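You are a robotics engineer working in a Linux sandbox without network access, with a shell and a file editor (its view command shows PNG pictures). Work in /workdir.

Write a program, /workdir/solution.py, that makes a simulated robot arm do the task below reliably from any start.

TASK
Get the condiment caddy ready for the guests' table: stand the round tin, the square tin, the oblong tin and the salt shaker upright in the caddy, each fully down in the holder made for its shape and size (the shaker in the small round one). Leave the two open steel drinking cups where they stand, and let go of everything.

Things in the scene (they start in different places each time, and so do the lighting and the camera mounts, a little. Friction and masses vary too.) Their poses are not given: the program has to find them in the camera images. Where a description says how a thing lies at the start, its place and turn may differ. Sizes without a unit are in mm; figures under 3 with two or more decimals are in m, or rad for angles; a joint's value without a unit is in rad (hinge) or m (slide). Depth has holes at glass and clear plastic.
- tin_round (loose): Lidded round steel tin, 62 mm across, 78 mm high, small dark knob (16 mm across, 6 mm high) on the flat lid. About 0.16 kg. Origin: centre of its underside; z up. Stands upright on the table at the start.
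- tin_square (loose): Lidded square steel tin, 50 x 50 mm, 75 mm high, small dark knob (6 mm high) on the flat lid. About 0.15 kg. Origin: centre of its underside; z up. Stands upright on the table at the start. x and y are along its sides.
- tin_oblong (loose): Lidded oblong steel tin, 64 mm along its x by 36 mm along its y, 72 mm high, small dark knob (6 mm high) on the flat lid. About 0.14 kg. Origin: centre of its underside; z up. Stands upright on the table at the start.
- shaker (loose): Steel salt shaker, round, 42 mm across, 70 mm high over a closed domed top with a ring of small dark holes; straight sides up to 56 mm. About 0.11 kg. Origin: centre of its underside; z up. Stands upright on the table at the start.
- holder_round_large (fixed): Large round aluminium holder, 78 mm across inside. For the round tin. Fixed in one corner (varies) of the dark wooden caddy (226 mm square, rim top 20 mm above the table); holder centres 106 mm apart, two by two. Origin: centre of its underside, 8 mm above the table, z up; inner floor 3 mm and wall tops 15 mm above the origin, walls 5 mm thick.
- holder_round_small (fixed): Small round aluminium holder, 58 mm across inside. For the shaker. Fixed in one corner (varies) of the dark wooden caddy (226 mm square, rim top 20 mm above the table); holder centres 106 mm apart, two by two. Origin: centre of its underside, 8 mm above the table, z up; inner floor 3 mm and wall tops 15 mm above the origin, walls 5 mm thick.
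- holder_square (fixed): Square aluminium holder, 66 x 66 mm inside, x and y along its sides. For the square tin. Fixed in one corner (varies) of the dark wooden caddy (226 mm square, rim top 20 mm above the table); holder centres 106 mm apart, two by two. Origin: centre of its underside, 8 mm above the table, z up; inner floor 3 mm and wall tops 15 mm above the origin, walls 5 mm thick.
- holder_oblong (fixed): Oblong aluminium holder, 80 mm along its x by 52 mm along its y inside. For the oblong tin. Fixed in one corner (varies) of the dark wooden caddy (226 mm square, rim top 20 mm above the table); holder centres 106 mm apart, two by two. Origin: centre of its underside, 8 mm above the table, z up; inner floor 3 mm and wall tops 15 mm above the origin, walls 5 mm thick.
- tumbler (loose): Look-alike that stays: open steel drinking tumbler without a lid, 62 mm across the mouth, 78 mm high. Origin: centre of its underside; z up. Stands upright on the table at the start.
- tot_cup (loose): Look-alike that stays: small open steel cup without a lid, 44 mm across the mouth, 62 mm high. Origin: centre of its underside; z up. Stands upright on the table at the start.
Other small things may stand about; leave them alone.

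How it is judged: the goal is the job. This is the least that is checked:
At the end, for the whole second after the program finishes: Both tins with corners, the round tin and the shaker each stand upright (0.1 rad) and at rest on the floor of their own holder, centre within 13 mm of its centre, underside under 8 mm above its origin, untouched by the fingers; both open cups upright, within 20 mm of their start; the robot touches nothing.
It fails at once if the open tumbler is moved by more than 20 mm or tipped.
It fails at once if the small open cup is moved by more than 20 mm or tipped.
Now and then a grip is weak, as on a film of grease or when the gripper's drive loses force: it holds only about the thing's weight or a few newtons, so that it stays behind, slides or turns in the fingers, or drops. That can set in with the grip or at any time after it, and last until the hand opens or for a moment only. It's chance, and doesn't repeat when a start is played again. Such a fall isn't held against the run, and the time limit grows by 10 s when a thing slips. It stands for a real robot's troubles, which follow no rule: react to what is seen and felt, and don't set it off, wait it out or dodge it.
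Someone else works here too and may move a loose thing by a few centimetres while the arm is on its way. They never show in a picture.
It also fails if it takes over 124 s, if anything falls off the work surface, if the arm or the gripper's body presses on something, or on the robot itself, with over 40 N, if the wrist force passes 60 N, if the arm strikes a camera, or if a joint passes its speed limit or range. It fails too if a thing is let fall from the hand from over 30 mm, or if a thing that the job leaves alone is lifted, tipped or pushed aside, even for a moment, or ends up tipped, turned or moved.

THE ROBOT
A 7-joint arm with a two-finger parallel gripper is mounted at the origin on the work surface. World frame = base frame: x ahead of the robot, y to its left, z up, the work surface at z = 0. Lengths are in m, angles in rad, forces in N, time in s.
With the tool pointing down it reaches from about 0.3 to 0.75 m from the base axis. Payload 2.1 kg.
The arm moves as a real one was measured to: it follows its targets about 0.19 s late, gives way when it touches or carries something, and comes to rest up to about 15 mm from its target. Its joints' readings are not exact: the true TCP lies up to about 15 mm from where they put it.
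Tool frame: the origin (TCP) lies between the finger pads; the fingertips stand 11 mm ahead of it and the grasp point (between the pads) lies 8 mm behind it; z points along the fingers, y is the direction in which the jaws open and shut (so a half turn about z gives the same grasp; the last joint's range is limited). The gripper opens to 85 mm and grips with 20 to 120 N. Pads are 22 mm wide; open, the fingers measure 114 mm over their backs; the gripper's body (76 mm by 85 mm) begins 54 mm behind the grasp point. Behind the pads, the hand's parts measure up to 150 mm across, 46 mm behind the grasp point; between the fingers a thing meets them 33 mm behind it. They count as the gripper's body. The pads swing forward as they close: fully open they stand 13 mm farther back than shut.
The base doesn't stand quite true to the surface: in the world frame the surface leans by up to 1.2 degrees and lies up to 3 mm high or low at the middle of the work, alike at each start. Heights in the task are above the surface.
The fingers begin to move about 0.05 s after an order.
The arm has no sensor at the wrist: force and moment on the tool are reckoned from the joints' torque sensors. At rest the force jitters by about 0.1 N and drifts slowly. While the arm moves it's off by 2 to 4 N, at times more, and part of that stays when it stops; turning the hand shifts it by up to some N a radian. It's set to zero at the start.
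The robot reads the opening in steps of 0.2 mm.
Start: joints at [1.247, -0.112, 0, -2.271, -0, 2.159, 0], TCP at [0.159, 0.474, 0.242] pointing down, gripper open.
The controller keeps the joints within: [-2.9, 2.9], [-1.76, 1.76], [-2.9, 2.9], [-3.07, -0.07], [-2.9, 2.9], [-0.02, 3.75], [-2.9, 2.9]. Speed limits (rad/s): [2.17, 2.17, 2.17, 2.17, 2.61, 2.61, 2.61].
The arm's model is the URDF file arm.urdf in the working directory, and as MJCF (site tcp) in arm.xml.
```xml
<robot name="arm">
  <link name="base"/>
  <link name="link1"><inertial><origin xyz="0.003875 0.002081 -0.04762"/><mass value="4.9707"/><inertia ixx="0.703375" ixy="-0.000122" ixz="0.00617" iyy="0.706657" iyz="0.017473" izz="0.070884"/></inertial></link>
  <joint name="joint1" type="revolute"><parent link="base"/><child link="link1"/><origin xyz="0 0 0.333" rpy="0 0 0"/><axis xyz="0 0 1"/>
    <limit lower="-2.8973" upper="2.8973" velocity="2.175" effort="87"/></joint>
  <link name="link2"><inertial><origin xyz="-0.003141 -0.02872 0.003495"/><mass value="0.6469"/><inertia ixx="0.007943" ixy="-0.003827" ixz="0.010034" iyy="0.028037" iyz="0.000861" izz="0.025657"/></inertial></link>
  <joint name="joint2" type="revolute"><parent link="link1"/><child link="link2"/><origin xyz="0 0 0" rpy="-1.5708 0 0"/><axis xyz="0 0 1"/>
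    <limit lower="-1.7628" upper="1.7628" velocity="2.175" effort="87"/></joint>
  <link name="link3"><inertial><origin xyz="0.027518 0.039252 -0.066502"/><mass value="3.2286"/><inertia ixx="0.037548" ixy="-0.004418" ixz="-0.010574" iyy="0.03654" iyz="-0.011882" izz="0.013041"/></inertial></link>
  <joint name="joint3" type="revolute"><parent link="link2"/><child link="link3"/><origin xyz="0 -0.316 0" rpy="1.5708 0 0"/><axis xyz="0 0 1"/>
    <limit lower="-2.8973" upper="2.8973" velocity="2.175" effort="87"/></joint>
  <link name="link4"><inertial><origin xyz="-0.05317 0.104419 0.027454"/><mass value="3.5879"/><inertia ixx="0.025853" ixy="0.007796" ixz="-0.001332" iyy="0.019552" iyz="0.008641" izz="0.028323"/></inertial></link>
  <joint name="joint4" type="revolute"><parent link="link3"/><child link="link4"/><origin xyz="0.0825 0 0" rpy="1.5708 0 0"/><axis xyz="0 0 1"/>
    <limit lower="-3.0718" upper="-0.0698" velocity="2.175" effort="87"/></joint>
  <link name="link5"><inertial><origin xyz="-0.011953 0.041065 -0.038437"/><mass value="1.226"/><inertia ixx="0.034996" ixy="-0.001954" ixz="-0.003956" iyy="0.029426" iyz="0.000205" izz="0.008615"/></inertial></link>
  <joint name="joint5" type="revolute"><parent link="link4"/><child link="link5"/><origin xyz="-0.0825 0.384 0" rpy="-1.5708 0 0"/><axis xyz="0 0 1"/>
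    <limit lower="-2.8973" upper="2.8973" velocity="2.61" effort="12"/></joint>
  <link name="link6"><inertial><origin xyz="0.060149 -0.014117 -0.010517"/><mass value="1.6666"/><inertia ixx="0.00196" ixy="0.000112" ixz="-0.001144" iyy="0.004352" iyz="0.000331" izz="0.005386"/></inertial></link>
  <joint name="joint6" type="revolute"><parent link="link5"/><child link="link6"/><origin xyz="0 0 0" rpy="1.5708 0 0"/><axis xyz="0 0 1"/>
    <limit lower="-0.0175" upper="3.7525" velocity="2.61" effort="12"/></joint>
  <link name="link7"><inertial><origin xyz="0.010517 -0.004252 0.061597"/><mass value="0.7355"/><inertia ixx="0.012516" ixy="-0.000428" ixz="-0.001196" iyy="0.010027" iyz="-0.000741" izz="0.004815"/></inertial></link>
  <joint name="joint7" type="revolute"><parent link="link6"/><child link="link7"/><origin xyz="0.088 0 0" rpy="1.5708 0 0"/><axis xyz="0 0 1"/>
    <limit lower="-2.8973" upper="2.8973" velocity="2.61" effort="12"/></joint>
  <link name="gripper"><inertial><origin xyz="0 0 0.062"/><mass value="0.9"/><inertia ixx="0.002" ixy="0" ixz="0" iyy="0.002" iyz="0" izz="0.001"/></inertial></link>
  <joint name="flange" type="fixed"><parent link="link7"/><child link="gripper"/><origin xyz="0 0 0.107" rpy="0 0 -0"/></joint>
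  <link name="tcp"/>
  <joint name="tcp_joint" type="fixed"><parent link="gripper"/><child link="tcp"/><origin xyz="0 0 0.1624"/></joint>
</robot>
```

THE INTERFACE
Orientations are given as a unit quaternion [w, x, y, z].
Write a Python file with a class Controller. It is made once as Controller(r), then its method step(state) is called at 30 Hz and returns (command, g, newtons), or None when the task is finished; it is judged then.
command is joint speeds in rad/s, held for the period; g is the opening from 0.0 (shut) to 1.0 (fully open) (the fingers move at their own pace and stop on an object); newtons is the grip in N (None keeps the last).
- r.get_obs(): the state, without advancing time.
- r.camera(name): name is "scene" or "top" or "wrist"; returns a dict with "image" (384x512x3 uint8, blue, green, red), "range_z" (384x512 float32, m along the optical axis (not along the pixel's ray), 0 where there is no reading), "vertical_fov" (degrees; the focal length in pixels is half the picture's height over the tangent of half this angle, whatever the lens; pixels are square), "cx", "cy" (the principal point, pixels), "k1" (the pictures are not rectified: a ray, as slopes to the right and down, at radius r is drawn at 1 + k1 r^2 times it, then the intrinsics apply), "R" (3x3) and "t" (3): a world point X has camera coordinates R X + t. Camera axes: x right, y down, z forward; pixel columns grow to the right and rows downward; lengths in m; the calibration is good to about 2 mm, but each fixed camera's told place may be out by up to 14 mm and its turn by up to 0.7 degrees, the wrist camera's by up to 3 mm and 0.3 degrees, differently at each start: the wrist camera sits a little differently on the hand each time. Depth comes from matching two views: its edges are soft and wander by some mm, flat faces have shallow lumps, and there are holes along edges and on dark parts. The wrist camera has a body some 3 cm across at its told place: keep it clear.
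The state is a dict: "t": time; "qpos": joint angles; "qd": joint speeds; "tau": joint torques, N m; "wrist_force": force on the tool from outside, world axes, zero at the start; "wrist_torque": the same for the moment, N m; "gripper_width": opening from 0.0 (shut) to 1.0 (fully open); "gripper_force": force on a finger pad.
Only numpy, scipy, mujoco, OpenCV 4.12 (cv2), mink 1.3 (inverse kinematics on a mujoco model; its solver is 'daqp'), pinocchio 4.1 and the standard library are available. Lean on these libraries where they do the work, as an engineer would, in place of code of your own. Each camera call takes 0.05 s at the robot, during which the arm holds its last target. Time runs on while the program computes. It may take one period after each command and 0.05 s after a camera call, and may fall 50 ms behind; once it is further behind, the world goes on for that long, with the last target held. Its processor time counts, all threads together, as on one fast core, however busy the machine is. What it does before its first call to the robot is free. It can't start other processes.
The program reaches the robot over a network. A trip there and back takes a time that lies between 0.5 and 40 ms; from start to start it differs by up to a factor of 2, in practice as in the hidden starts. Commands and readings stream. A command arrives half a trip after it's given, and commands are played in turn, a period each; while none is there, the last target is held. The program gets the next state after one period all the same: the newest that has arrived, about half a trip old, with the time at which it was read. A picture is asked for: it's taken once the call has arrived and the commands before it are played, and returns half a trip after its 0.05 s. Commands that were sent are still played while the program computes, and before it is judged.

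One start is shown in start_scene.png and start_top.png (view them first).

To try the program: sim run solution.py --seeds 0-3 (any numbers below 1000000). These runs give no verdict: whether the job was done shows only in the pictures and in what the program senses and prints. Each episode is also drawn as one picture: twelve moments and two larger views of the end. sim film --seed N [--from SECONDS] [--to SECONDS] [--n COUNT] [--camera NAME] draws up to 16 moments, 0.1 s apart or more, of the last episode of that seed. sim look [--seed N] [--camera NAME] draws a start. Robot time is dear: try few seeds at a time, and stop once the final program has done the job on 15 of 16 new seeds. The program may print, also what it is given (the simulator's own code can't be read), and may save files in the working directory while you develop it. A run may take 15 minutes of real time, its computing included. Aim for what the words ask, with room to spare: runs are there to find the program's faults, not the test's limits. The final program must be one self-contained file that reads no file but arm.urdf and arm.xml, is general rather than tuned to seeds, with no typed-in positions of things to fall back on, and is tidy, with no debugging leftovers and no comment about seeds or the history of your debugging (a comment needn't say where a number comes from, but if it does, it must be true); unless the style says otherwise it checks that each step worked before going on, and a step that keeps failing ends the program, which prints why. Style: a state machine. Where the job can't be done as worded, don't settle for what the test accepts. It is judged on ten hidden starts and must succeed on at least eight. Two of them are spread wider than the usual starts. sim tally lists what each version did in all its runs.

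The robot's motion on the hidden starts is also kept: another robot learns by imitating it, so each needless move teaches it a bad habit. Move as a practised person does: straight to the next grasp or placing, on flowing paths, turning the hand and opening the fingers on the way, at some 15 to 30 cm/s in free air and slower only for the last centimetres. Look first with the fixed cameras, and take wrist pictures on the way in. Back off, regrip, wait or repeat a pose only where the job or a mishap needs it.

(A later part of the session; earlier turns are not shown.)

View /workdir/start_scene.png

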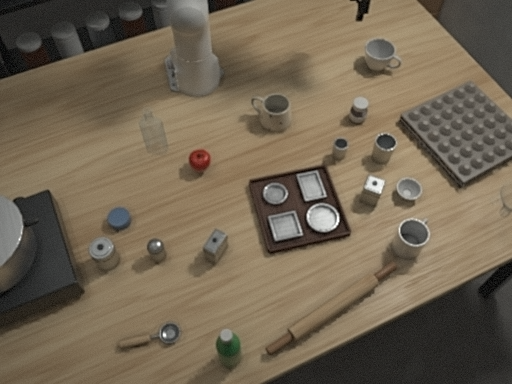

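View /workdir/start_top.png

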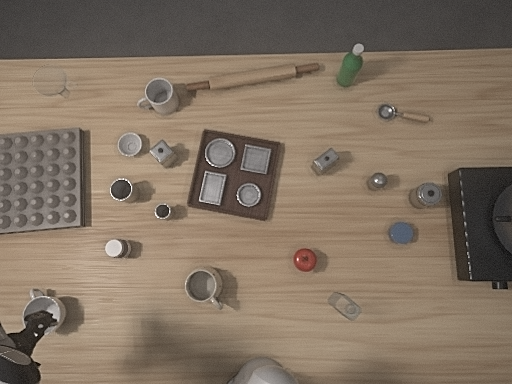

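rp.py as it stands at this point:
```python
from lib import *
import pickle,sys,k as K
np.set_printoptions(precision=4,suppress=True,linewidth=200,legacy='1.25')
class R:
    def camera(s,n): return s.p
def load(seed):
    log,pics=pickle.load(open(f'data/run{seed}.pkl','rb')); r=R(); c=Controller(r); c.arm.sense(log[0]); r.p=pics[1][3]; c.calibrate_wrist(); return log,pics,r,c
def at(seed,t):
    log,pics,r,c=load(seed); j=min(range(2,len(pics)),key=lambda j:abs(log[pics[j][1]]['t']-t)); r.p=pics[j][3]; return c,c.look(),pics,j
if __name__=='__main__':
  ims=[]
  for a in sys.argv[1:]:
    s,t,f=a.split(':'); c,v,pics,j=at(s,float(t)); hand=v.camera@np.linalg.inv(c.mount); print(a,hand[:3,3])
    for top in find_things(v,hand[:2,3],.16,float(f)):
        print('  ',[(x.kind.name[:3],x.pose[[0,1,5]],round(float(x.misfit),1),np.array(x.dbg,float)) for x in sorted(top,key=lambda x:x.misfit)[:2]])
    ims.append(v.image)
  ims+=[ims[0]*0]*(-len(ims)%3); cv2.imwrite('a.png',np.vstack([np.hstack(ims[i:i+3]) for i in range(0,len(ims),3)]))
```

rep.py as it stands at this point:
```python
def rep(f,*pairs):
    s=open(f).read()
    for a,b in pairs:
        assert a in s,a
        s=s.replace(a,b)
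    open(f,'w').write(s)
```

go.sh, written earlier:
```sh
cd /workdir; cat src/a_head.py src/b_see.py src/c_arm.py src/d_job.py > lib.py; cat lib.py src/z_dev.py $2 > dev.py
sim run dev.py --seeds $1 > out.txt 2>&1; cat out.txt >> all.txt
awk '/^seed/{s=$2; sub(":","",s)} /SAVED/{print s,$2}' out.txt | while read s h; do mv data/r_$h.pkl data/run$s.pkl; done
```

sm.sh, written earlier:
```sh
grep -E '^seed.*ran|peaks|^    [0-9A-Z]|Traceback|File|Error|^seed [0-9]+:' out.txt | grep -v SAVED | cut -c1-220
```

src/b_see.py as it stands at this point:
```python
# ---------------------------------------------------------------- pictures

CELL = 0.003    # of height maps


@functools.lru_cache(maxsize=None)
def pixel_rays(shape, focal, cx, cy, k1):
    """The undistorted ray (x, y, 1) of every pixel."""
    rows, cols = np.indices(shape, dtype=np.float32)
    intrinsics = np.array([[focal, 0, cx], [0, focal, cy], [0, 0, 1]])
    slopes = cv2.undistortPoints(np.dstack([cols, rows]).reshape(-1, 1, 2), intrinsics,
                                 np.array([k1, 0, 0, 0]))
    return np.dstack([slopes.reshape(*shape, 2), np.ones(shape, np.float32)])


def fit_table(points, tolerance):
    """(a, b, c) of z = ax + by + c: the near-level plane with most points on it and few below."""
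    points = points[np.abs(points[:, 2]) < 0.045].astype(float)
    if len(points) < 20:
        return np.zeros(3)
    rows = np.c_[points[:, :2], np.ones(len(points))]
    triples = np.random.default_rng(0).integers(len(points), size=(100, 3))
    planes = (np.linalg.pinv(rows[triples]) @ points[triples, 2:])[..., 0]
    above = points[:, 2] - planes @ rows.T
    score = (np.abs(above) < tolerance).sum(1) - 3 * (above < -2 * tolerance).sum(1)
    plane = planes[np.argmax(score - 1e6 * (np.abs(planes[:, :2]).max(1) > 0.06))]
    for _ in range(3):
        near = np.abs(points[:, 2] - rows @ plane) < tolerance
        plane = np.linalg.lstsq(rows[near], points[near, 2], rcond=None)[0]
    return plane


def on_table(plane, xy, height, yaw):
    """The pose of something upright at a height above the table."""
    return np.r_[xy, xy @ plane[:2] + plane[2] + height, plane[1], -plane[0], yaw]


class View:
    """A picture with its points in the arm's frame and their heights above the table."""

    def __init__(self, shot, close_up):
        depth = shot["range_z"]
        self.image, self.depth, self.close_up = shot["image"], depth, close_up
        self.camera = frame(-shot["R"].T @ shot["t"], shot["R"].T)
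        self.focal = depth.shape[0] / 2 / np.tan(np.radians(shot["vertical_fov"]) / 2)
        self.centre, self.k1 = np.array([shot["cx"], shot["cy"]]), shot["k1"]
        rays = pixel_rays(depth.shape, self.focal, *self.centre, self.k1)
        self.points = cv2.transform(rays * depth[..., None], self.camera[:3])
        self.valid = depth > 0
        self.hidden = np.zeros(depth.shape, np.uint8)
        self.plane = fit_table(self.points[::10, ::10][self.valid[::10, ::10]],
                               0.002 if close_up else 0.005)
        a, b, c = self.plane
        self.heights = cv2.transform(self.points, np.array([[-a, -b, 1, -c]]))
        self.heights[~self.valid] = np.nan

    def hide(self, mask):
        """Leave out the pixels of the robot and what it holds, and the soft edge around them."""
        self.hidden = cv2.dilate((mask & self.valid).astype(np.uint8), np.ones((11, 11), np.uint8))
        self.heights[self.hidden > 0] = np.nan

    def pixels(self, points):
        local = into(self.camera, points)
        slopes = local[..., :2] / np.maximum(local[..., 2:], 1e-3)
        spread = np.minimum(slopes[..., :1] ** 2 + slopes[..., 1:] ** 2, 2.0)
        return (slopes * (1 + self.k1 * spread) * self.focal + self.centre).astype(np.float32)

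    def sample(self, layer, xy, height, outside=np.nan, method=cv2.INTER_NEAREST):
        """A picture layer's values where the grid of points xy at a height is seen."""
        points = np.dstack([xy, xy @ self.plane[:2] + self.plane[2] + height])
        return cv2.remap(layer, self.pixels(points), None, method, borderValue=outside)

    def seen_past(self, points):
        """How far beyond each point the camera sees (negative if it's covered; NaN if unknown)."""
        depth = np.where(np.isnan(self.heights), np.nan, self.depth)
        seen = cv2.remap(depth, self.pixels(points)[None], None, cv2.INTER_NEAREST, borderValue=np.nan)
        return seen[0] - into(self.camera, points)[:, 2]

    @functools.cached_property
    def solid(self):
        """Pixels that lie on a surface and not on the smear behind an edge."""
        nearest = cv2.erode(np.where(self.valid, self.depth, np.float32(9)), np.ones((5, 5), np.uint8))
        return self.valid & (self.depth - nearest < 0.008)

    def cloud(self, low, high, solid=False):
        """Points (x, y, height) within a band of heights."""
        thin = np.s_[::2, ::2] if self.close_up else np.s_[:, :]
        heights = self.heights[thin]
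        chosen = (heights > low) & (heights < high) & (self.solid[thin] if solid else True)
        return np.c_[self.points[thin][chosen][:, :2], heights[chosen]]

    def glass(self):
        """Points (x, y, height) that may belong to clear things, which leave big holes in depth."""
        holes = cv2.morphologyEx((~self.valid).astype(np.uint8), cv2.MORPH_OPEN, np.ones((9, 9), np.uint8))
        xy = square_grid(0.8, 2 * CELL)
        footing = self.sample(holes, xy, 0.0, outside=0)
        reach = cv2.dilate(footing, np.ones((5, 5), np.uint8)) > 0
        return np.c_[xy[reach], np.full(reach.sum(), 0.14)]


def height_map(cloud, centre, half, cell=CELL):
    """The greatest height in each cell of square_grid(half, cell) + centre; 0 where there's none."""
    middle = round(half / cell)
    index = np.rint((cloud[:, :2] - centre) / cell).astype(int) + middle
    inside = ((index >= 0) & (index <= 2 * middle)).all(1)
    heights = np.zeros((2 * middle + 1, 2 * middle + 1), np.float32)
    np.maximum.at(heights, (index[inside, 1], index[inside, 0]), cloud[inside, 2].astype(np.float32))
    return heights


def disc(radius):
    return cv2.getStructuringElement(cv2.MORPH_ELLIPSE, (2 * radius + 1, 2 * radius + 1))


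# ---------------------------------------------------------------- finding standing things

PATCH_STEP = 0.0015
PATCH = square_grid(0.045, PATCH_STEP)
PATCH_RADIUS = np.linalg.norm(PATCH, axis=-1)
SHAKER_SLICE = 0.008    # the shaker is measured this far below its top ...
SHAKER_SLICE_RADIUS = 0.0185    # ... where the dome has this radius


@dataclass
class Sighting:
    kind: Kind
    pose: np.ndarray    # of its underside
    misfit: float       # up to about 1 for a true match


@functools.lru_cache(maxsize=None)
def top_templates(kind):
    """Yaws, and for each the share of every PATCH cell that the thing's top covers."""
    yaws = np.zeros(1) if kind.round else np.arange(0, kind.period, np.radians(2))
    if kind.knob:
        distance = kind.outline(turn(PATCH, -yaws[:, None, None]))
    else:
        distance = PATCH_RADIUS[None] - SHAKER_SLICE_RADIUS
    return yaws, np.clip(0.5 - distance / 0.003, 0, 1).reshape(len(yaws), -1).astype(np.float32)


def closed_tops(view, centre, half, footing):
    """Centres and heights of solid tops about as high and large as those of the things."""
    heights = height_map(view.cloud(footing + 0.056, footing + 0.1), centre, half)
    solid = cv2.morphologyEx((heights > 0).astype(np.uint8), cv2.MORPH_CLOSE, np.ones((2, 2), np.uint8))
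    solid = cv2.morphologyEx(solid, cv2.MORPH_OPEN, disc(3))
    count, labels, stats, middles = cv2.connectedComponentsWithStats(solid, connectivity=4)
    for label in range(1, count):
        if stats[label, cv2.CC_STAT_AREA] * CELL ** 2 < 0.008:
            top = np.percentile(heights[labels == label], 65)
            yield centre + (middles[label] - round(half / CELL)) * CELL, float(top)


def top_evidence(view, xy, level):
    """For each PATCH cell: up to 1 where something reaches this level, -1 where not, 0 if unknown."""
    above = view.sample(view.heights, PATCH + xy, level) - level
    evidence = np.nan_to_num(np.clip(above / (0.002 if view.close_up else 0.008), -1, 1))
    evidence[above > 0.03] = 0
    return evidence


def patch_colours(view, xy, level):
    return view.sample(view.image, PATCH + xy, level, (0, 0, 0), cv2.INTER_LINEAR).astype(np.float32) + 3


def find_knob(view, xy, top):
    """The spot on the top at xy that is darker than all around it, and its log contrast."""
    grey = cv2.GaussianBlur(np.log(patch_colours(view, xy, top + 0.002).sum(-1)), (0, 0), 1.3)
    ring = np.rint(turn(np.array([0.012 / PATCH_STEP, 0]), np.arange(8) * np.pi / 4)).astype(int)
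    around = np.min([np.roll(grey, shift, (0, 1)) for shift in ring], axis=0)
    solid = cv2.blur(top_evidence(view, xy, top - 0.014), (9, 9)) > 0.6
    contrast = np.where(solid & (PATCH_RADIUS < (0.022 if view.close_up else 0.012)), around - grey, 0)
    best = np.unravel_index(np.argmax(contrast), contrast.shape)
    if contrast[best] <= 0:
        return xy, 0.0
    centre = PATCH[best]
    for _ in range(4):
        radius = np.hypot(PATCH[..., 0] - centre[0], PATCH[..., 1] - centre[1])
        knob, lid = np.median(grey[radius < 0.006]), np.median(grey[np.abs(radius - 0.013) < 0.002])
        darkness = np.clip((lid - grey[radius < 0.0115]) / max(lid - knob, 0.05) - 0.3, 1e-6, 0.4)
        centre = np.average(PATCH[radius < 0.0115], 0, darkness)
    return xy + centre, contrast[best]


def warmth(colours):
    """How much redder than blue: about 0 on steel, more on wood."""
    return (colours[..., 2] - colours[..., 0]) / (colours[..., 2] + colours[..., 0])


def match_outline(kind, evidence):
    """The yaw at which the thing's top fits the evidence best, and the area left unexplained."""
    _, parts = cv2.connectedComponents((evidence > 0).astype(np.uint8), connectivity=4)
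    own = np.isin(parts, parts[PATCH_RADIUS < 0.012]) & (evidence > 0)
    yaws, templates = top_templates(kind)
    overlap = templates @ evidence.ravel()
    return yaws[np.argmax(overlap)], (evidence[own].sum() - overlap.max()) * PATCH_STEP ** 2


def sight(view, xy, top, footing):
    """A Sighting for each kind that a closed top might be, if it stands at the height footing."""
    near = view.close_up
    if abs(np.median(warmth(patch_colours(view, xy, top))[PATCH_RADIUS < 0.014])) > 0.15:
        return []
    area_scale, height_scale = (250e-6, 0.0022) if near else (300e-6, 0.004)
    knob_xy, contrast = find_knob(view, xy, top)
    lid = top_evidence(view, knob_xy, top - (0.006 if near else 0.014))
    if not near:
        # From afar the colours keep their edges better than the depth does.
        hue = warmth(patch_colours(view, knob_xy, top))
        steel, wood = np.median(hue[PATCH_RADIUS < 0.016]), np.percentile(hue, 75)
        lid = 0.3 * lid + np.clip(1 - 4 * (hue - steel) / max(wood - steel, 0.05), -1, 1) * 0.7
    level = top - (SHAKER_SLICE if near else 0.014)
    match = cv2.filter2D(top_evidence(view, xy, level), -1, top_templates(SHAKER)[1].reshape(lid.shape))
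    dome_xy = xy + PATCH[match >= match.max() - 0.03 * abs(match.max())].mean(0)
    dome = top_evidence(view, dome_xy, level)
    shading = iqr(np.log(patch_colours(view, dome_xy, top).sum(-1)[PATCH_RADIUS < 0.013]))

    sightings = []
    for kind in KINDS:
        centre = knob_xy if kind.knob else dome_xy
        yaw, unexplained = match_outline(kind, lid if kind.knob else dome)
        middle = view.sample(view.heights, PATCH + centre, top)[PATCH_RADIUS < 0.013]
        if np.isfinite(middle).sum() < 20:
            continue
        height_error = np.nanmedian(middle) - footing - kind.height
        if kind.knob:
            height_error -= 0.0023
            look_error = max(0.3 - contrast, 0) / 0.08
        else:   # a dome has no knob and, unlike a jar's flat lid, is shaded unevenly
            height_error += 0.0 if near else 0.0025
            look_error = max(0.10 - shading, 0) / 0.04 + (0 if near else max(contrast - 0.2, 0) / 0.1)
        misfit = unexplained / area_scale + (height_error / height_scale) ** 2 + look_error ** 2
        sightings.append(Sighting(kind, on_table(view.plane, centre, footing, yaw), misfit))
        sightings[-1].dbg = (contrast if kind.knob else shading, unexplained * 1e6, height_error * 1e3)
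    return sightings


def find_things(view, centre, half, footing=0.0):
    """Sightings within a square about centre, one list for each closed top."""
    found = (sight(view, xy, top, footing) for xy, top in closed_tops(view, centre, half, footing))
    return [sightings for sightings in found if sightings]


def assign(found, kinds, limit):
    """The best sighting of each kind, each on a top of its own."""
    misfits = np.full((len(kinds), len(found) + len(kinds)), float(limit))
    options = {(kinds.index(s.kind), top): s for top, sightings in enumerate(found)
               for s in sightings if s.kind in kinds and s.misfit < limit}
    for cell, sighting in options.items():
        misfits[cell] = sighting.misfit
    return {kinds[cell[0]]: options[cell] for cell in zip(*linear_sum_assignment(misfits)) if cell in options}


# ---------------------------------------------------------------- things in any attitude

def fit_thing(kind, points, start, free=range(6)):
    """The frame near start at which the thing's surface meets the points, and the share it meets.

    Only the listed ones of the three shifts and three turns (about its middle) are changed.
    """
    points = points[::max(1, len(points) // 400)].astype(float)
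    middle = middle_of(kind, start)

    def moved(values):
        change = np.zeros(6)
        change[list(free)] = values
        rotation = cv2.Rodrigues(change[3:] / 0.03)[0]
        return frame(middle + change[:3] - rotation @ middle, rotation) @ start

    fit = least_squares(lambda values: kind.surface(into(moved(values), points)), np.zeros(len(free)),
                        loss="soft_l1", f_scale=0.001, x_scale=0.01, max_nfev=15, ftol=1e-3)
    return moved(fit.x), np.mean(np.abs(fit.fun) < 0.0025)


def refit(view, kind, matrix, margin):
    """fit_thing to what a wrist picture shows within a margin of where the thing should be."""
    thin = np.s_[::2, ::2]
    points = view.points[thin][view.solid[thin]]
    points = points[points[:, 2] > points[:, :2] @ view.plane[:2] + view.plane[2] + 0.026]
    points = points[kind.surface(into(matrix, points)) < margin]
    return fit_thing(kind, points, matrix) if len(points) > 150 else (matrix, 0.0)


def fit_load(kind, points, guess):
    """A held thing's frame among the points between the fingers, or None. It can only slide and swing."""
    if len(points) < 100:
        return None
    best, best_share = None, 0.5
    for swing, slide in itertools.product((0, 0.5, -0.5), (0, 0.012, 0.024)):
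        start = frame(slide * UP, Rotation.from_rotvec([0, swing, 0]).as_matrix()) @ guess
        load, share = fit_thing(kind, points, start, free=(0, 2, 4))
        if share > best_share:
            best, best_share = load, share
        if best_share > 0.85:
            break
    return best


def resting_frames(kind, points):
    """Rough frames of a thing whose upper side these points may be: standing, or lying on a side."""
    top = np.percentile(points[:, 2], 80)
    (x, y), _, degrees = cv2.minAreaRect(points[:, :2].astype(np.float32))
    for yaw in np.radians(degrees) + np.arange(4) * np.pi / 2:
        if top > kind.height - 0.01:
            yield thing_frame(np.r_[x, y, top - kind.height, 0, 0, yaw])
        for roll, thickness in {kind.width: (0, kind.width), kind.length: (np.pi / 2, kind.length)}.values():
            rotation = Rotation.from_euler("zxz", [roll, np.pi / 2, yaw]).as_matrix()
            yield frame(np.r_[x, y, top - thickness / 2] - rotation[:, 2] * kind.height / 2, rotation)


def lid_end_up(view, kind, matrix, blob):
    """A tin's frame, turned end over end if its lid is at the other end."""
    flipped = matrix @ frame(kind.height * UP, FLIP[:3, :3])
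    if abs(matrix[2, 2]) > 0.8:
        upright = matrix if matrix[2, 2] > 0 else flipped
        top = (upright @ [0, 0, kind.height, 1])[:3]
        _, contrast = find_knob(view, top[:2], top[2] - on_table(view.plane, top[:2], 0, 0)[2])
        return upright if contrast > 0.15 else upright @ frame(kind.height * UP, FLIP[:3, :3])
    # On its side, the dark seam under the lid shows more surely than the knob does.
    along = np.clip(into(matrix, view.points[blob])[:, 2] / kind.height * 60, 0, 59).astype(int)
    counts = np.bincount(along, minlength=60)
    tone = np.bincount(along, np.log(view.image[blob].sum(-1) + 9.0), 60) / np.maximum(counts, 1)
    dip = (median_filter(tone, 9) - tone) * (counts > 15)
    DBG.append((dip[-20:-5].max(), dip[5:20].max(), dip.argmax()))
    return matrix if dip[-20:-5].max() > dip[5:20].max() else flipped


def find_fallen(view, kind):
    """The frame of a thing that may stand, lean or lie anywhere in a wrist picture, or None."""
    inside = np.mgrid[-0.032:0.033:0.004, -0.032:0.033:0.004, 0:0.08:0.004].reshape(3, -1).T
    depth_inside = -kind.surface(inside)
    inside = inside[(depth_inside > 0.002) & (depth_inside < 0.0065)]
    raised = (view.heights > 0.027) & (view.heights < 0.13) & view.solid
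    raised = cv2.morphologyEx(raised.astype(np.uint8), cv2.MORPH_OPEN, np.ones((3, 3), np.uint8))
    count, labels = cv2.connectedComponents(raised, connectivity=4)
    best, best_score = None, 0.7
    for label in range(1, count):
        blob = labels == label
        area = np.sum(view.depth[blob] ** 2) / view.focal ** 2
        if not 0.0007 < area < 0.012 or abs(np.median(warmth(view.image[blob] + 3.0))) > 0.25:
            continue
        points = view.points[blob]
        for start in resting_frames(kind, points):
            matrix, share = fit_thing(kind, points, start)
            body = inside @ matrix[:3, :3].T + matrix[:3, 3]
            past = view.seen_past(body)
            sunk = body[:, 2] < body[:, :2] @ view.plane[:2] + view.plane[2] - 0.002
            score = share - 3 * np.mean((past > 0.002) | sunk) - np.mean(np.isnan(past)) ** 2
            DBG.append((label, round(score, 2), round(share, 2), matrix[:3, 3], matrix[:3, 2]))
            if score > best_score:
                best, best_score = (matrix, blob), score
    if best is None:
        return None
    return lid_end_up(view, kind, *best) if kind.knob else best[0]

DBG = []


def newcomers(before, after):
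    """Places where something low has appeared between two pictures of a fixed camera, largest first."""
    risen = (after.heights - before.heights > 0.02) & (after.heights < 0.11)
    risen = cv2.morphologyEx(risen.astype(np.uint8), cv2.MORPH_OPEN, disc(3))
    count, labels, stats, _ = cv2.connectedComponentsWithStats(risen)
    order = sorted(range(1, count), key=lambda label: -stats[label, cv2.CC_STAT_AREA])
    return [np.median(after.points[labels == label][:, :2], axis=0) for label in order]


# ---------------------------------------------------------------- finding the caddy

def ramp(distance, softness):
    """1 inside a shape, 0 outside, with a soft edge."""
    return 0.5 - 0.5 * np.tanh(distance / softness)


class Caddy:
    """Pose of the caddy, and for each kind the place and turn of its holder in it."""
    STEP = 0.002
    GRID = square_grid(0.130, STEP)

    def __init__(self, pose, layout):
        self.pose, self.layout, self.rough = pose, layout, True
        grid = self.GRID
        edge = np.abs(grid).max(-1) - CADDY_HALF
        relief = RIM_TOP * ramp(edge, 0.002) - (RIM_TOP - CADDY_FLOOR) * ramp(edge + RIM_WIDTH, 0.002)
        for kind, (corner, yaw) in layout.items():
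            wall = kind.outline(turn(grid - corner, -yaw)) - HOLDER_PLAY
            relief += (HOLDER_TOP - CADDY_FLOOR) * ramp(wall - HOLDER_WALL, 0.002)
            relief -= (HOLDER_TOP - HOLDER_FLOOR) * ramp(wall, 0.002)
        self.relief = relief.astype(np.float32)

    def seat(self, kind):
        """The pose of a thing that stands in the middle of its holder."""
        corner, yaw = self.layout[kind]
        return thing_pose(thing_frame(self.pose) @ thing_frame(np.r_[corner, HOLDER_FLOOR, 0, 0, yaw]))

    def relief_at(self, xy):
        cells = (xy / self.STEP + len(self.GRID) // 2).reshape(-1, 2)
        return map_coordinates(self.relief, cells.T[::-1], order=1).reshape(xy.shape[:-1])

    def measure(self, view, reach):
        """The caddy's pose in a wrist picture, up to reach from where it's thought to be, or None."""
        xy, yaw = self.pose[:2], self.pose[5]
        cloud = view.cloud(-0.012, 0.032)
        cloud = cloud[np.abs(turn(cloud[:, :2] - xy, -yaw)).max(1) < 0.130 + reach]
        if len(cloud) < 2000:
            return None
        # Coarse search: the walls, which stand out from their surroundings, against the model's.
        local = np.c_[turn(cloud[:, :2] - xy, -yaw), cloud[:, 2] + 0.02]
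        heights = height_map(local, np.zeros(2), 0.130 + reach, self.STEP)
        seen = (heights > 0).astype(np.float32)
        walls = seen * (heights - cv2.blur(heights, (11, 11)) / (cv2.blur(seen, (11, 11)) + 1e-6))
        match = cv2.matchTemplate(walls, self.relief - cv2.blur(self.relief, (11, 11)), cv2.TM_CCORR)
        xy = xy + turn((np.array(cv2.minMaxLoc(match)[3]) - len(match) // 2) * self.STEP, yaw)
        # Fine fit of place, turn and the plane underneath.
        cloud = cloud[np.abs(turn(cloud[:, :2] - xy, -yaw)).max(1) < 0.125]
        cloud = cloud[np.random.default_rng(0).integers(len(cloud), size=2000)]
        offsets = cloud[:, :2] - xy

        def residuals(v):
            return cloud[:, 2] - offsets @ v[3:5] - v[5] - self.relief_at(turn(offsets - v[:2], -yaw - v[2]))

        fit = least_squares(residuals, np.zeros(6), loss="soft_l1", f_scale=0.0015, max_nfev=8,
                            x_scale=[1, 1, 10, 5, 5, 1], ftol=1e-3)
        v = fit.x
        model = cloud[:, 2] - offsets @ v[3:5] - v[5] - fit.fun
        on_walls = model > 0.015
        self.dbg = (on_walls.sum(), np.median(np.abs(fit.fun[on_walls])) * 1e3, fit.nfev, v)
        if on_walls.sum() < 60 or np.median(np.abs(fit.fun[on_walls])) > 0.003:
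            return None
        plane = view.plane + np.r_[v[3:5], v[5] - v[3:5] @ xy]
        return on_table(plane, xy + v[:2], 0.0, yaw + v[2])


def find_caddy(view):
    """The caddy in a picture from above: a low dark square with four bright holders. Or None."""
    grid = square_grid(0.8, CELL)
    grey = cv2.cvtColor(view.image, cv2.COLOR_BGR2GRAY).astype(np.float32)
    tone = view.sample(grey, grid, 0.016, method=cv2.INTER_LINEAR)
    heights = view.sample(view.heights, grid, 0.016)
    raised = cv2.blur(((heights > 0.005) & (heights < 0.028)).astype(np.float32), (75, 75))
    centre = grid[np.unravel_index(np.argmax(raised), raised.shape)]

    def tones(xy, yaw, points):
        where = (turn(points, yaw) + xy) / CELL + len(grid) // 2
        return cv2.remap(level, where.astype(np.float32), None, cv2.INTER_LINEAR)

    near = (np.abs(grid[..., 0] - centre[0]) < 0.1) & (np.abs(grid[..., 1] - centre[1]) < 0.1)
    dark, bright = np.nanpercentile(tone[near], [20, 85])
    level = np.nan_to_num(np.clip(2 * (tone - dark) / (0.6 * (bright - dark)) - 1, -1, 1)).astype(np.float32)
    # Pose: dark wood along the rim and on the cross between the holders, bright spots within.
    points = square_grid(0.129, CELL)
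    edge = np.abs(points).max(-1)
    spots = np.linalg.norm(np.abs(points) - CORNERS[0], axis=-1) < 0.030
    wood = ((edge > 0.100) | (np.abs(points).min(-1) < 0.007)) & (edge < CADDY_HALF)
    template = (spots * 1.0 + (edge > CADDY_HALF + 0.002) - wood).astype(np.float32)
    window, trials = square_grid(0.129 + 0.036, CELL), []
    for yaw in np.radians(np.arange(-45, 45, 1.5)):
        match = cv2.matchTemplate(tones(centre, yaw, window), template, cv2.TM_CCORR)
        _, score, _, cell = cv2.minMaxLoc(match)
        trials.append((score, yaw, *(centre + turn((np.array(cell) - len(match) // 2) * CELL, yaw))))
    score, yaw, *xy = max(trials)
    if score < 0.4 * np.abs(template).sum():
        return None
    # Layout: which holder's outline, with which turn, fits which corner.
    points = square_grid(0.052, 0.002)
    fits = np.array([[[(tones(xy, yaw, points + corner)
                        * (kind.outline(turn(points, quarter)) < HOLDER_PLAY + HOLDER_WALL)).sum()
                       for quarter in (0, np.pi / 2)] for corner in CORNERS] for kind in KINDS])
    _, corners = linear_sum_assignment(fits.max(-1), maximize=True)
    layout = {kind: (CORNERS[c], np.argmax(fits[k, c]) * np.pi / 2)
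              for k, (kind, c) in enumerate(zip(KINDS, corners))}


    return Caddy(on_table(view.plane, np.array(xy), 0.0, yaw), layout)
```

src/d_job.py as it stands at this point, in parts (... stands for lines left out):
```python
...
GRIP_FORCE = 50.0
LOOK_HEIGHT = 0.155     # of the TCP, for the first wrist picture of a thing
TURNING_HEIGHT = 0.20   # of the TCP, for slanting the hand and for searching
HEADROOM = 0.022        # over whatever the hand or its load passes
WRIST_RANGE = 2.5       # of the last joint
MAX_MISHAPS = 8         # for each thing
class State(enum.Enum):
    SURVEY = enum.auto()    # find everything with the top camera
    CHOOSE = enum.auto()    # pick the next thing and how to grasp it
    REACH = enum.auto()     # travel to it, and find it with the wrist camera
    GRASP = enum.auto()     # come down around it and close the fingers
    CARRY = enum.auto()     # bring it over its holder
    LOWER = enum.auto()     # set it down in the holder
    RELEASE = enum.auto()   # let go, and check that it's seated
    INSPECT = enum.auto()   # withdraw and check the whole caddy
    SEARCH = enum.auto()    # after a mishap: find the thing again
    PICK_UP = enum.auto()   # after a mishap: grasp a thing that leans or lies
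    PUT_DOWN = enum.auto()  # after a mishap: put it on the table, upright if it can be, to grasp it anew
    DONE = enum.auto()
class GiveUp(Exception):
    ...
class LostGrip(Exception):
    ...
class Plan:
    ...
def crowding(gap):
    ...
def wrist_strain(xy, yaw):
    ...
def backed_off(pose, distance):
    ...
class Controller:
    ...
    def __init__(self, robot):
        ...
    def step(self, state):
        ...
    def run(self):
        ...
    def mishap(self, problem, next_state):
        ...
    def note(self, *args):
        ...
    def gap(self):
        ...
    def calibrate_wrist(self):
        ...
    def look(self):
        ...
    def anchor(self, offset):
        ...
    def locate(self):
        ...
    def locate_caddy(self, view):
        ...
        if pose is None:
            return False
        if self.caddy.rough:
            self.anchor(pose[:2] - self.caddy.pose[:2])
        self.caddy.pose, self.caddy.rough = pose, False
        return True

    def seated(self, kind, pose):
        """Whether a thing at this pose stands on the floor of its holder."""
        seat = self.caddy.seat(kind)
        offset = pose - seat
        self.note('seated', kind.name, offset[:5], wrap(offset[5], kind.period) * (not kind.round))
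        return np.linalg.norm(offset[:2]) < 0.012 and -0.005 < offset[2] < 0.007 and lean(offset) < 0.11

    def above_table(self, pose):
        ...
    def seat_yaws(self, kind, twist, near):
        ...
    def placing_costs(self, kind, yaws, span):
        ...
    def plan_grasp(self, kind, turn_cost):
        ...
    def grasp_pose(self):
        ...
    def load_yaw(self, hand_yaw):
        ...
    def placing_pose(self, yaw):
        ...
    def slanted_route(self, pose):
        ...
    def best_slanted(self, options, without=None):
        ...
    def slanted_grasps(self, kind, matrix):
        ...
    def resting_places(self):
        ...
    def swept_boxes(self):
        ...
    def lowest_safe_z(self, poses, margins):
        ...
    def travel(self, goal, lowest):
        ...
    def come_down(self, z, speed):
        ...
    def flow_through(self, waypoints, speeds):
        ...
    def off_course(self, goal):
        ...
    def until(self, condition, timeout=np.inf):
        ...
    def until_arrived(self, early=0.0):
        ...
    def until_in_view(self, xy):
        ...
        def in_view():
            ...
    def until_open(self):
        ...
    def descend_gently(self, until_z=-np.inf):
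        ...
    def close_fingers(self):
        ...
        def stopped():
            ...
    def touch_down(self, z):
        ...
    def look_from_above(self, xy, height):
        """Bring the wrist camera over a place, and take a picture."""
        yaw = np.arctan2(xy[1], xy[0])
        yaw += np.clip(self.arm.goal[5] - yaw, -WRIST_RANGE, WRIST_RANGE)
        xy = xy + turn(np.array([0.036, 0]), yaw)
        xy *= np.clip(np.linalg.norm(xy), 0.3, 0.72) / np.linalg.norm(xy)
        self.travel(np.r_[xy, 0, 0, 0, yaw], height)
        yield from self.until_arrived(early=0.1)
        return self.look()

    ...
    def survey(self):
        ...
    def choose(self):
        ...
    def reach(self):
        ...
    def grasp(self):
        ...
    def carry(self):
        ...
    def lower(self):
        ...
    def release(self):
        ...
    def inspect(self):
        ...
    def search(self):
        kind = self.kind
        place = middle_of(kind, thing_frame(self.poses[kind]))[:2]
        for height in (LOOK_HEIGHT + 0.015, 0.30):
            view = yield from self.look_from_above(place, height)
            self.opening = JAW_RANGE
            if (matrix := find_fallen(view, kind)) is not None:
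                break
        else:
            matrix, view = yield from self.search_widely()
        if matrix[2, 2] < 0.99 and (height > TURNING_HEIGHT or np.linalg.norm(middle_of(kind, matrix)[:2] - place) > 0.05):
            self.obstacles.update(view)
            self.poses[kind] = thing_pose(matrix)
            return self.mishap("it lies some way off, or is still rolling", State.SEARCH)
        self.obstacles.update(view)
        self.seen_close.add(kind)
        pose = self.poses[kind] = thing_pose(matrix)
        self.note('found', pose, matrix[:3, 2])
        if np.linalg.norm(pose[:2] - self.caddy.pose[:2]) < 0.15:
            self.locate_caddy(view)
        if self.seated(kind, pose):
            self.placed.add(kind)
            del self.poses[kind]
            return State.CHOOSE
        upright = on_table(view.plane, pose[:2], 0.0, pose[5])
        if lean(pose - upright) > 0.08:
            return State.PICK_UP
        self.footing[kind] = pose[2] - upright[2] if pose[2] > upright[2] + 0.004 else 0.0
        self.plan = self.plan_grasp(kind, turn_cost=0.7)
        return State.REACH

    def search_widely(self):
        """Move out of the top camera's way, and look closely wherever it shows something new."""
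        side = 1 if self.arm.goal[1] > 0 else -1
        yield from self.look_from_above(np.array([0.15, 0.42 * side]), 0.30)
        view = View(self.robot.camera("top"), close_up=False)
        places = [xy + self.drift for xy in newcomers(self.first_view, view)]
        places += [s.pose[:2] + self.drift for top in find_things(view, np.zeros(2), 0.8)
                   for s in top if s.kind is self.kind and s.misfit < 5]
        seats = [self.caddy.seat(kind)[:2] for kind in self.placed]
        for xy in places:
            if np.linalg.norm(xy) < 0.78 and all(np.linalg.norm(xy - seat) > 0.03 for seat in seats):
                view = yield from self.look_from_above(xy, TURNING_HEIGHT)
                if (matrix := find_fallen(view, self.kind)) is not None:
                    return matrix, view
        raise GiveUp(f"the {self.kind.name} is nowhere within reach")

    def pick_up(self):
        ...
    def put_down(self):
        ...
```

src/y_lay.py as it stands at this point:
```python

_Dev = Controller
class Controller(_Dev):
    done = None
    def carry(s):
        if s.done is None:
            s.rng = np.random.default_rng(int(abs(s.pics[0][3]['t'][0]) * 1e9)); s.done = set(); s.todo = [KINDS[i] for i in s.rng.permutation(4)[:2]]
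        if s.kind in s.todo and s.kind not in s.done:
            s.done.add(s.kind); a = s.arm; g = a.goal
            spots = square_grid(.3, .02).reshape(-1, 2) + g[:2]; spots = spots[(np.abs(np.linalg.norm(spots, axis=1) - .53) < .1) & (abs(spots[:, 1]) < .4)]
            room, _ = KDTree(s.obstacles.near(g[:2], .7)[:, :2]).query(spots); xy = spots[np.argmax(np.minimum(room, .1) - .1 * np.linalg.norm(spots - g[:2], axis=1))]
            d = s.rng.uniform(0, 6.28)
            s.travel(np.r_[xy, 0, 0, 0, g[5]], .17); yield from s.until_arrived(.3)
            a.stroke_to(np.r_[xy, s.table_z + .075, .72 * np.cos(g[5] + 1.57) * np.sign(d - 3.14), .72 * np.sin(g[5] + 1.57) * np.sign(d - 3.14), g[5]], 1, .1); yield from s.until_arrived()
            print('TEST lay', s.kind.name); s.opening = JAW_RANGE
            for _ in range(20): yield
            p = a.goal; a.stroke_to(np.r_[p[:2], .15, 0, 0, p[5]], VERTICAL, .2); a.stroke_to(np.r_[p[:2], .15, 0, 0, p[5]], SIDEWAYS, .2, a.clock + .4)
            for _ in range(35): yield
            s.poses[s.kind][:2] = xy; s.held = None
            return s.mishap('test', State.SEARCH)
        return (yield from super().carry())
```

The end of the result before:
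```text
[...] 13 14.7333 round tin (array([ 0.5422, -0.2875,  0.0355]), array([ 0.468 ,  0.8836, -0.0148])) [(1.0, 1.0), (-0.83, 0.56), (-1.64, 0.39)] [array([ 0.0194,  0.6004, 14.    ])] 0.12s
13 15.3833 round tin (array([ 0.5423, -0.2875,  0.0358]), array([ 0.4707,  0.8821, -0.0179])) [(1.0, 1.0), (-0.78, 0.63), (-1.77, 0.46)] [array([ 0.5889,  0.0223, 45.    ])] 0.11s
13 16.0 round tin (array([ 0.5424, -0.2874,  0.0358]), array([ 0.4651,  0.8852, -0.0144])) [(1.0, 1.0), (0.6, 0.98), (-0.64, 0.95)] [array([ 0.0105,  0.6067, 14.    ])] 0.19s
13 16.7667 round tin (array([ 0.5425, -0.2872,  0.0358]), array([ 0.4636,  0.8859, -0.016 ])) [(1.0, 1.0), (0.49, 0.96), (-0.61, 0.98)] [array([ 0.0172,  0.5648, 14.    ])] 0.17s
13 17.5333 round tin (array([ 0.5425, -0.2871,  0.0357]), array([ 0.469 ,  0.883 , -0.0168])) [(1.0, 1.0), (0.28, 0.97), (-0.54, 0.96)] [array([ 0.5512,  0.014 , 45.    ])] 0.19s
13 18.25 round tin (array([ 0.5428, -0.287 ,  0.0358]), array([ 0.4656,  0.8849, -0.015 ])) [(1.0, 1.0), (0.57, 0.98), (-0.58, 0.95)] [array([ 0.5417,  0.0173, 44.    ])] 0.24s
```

```bash
cd /workdir; cat > fp.py <<'E'
from rp import *
from multiprocessing import Pool
def job(seed):
    log,pics,r,c=load(seed); top=View(pics[0][3],False); A=assign(find_things(top,np.zeros(2),.8),KINDS,8); cad=find_caddy(top); out=[]
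    for n,i,st,p,held,kind in pics[2:]:
        if st in('REACH','INSPECT'):
            r.p=p; v=c.look()
            for k in KINDS:
                DBG.clear(); find_fallen(v,k); best={}
                for d in DBG:
                    if len(d)==5 and d[1]>best.get(d[0],(0,-9))[1]: best[d[0]]=d
                for d in best.values():
                    m=d[3]+d[4]*k.height/2; true=min(np.linalg.norm(m[:2]-x[:2]) for x in (A[k].pose,cad.seat(k)))<.05
                    if true or d[1]>.6: out.append((k.name,true,d[1],d[2],seed,log[i]['t'],m,d[4][2]))
    return out
O=sum(Pool(4).map(job,range(10)),[]); pickle.dump(O,open('fp.pkl','wb'))
for k in KINDS:
    print(k.name,'true',np.sort([o[2] for o in O if o[0]==k.name and o[1]]))
    for o in sorted([o for o in O if o[0]==k.name and not o[1]],key=lambda o:-o[2])[:6]: print('   ',o[2:])
E
OMP_NUM_THREADS=1 python fp.py
```

```text
round tin true [0.08 0.47 0.66 0.89 0.9  0.92 0.92 0.93 0.93 0.94 0.94 0.94 0.95 0.95 0.96 0.96 0.96 0.96 0.96 0.96 0.97 0.97 0.97 0.98 0.98 0.98 0.98 0.98 0.98 0.98 0.98]
    (0.77, 0.99, 4, 9.3417, array([ 0.612 , -0.2451,  0.0389]), -0.9990092994120465)
    (0.75, 0.98, 2, 29.3583, array([ 0.4221, -0.2584,  0.0432]), -0.9979567508219245)
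    (0.74, 0.99, 5, 9.3333, array([ 0.5155, -0.4178,  0.0415]), -0.9967751645887282)
    (0.67, 0.91, 7, 30.375, array([ 0.6341, -0.0775,  0.0579]), 0.999402282110475)
    (0.64, 0.84, 1, 24.3167, array([ 0.5573, -0.4365,  0.0436]), 0.9992815972554646)
    (0.64, 0.92, 2, 8.5917, array([ 0.6202, -0.3319,  0.0406]), 0.9995408654474344)
square tin true [-1.09  0.96  0.97  0.97  0.97  0.97  0.98  0.98  0.98  0.98  0.98  0.98  0.98  0.98  0.98  0.99  0.99  0.99  0.99  0.99  0.99  0.99  0.99  0.99  1.    1.    1.  ]
    (0.94, 0.94, 7, 30.375, array([0.5379, 0.0405, 0.0578]), 0.9998228714889521)
    (0.93, 0.94, 1, 30.8333, array([0.4681, 0.0257, 0.0585]), 0.9999163263343029)
    (0.93, 0.93, 2, 29.3583, array([ 0.5694, -0.0235,  0.0575]), 0.9994583491488905)
    (0.93, 0.94, 8, 28.525, array([0.608 , 0.0463, 0.0628]), 0.9995874064158577)
    (0.93, 0.96, 9, 29.8417, array([ 0.6164, -0.092 ,  0.0607]), 0.9994187493054753)
    (0.93, 0.95, 9, 31.6083, array([ 0.6169, -0.0914,  0.0606]), 0.9994887669627971)
oblong tin true [0.74 0.77 0.84 0.86 0.94 0.96 0.96 0.97 0.97 0.97 0.97 0.98 0.98 0.98 0.98 0.98 0.98 0.98 0.98 0.98 0.98 0.99 0.99 0.99 0.99 0.99 0.99 0.99 0.99 1.   1.  ]
    (0.84, 0.86, 5, 1.75, array([0.4961, 0.408 , 0.0532]), 0.9991345233299995)
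    (0.81, 0.82, 6, 2.1167, array([0.5985, 0.2822, 0.0573]), 0.999265340714042)
    (0.81, 0.91, 8, 8.4, array([0.407 , 0.3587, 0.0471]), 0.9996268085975163)
    (0.81, 0.87, 9, 31.6083, array([ 0.6164, -0.088 ,  0.0619]), 0.9996977659125814)
    (0.8, 0.84, 9, 29.8417, array([ 0.6132, -0.0897,  0.0622]), 0.9993722968286365)
    (0.79, 0.82, 0, 1.75, array([0.521 , 0.3514, 0.0575]), 0.9995300476634011)
shaker true [0.97 0.97 0.99 1.   1.   1.   1.   1.   1.   1.   1.   1.   1.   1.   1.   1.   1.   1.   1.   1.   1.   1.   1.   1.   1.   1.   1.   1.  ]
    (0.97, 0.98, 8, 14.4583, array([0.8745, 0.0054, 0.0262]), -0.017346372491799007)
    (0.91, 0.92, 2, 22.9, array([ 0.523 , -0.4422,  0.0579]), 0.03829328837021792)
    (0.88, 0.93, 2, 8.5917, array([ 0.5265, -0.4425,  0.0599]), 0.054956963546744134)
    (0.88, 0.92, 6, 25.8167, array([ 0.595 , -0.0785,  0.0757]), 0.02099495167454218)
    (0.87, 0.95, 0, 29.1917, array([0.5813, 0.0962, 0.0754]), 0.021162257155209398)
    (0.86, 0.93, 1, 14.8583, array([ 0.3942, -0.2913,  0.0603]), 0.016790514122378333)
```

```bash
cd /workdir; python - <<'E'
from rep import rep
rep('src/b_see.py',
('''def find_fallen(view, kind):
    """The frame of a thing that may stand, lean or lie anywhere in a wrist picture, or None."""
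''','''def find_fallen(view, kind, known, caddy_xy):
    """The frame of a thing that may stand, lean or lie anywhere in a wrist picture, or None.

    Unless it stands on the table, it's only looked for away from the known points of other things.
    """
    standing = assign(find_things(view, view.camera[:2, 3], 0.25), [kind], limit=2.0)
    if standing:
        return thing_frame(standing[kind].pose)
    others = KDTree(known[known[:, 2] > 0.03, :2])
'''),
('''        for start in resting_frames(kind, points):
''','''        if np.mean(others.query(points[::20, :2])[0] < 0.010) > 0.6:
            continue
        in_caddy = np.linalg.norm(points[:, :2].mean(0) - caddy_xy) < 0.17
        for start in resting_frames(kind, points):
'''),
('''            sunk = body[:, 2] < body[:, :2] @ view.plane[:2] + view.plane[2] - 0.002
            score = share - 3 * np.mean((past > 0.002) | sunk) - np.mean(np.isnan(past)) ** 2
''','''            heights = body[:, 2] - body[:, :2] @ view.plane[:2] - view.plane[2]
            if heights.min() > (0.032 if in_caddy else 0.012) or matrix[2, 2] > 0.995 and not in_caddy:
                continue
            score = share - 3 * np.mean((past > 0.002) | (heights < -0.002)) - np.mean(np.isnan(past)) ** 2
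'''))
rep('src/d_job.py',
('''            if (matrix := find_fallen(view, kind)) is not None:''','''            if (matrix := self.find_again(view)) is not None:'''),
('''                if (matrix := find_fallen(view, self.kind)) is not None:''','''                if (matrix := self.find_again(view)) is not None:'''),
('''    def seated(self''','''    def find_again(self, view):
        known = self.obstacles.near(view.camera[:2, 3], 0.5)
        last_place = middle_of(self.kind, thing_frame(self.poses[self.kind]))[:2]
        known = known[np.linalg.norm(known[:, :2] - last_place, axis=1) > 0.05]
        return find_fallen(view, self.kind, known, self.caddy.pose[:2])

    def seated(self'''),
("turn(np.array([0.036, 0]), yaw)","turn(np.array([0.033, 0]), yaw)"))
rep('src/y_lay.py',("s.poses[s.kind][:2] = xy;","s.poses[s.kind][:2] = xy + .02 * turn(np.array([-1., 0]), g[5]);"))
E
bash go.sh 10-13 src/y_lay.py; bash sm.sh
```

```text
seed 10: ran (61.98 s, 0.51 s of it while the program computed)
  peaks (forces smoothed over 0.04 s; joint_speed as a share of its limit): {'wrist_N': 18.18, 'joint_speed': 0.76}
    TEST lay round tin
    22.9 s, round tin: test
    TEST lay oblong tin
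    60.0 s, oblong tin: test
    Giving up in state PICK_UP: the hand can't get at the oblong tin as it lies.
seed 11: ran (51.8 s, 0.67 s of it while the program computed)
  peaks (forces smoothed over 0.04 s; joint_speed as a share of its limit): {'wrist_N': 10.45, 'joint_speed': 0.8}
    TEST lay round tin
    8.1 s, round tin: test
    TEST lay shaker
    33.6 s, shaker: test
    Giving up in state SEARCH: the shaker is nowhere within reach.
seed 12: ran (69.57 s, 0.49 s of it while the program computed)
  peaks (forces smoothed over 0.04 s; joint_speed as a share of its limit): {'wrist_N': 12.11, 'joint_speed': 0.81}
    TEST lay oblong tin
    7.7 s, oblong tin: test
    16.1 s, oblong tin: it slipped from the fingers
    TEST lay round tin
    47.5 s, round tin: test
    All four things stand in their holders.
seed 13: ran (69.74 s, 0.61 s of it while the program computed)
  peaks (forces smoothed over 0.04 s; joint_speed as a share of its limit): {'wrist_N': 11.84, 'joint_speed': 0.81}; upsets: ['tin_round was moved 32 mm at 5.3 s']
    TEST lay round tin
    14.1 s, round tin: test
    14.6 s, round tin: it lies some way off, or is still rolling
    TEST lay shaker
    46.5 s, shaker: test
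    47.0 s, shaker: it lies some way off, or is still rolling
    All four things stand in their holders.
```

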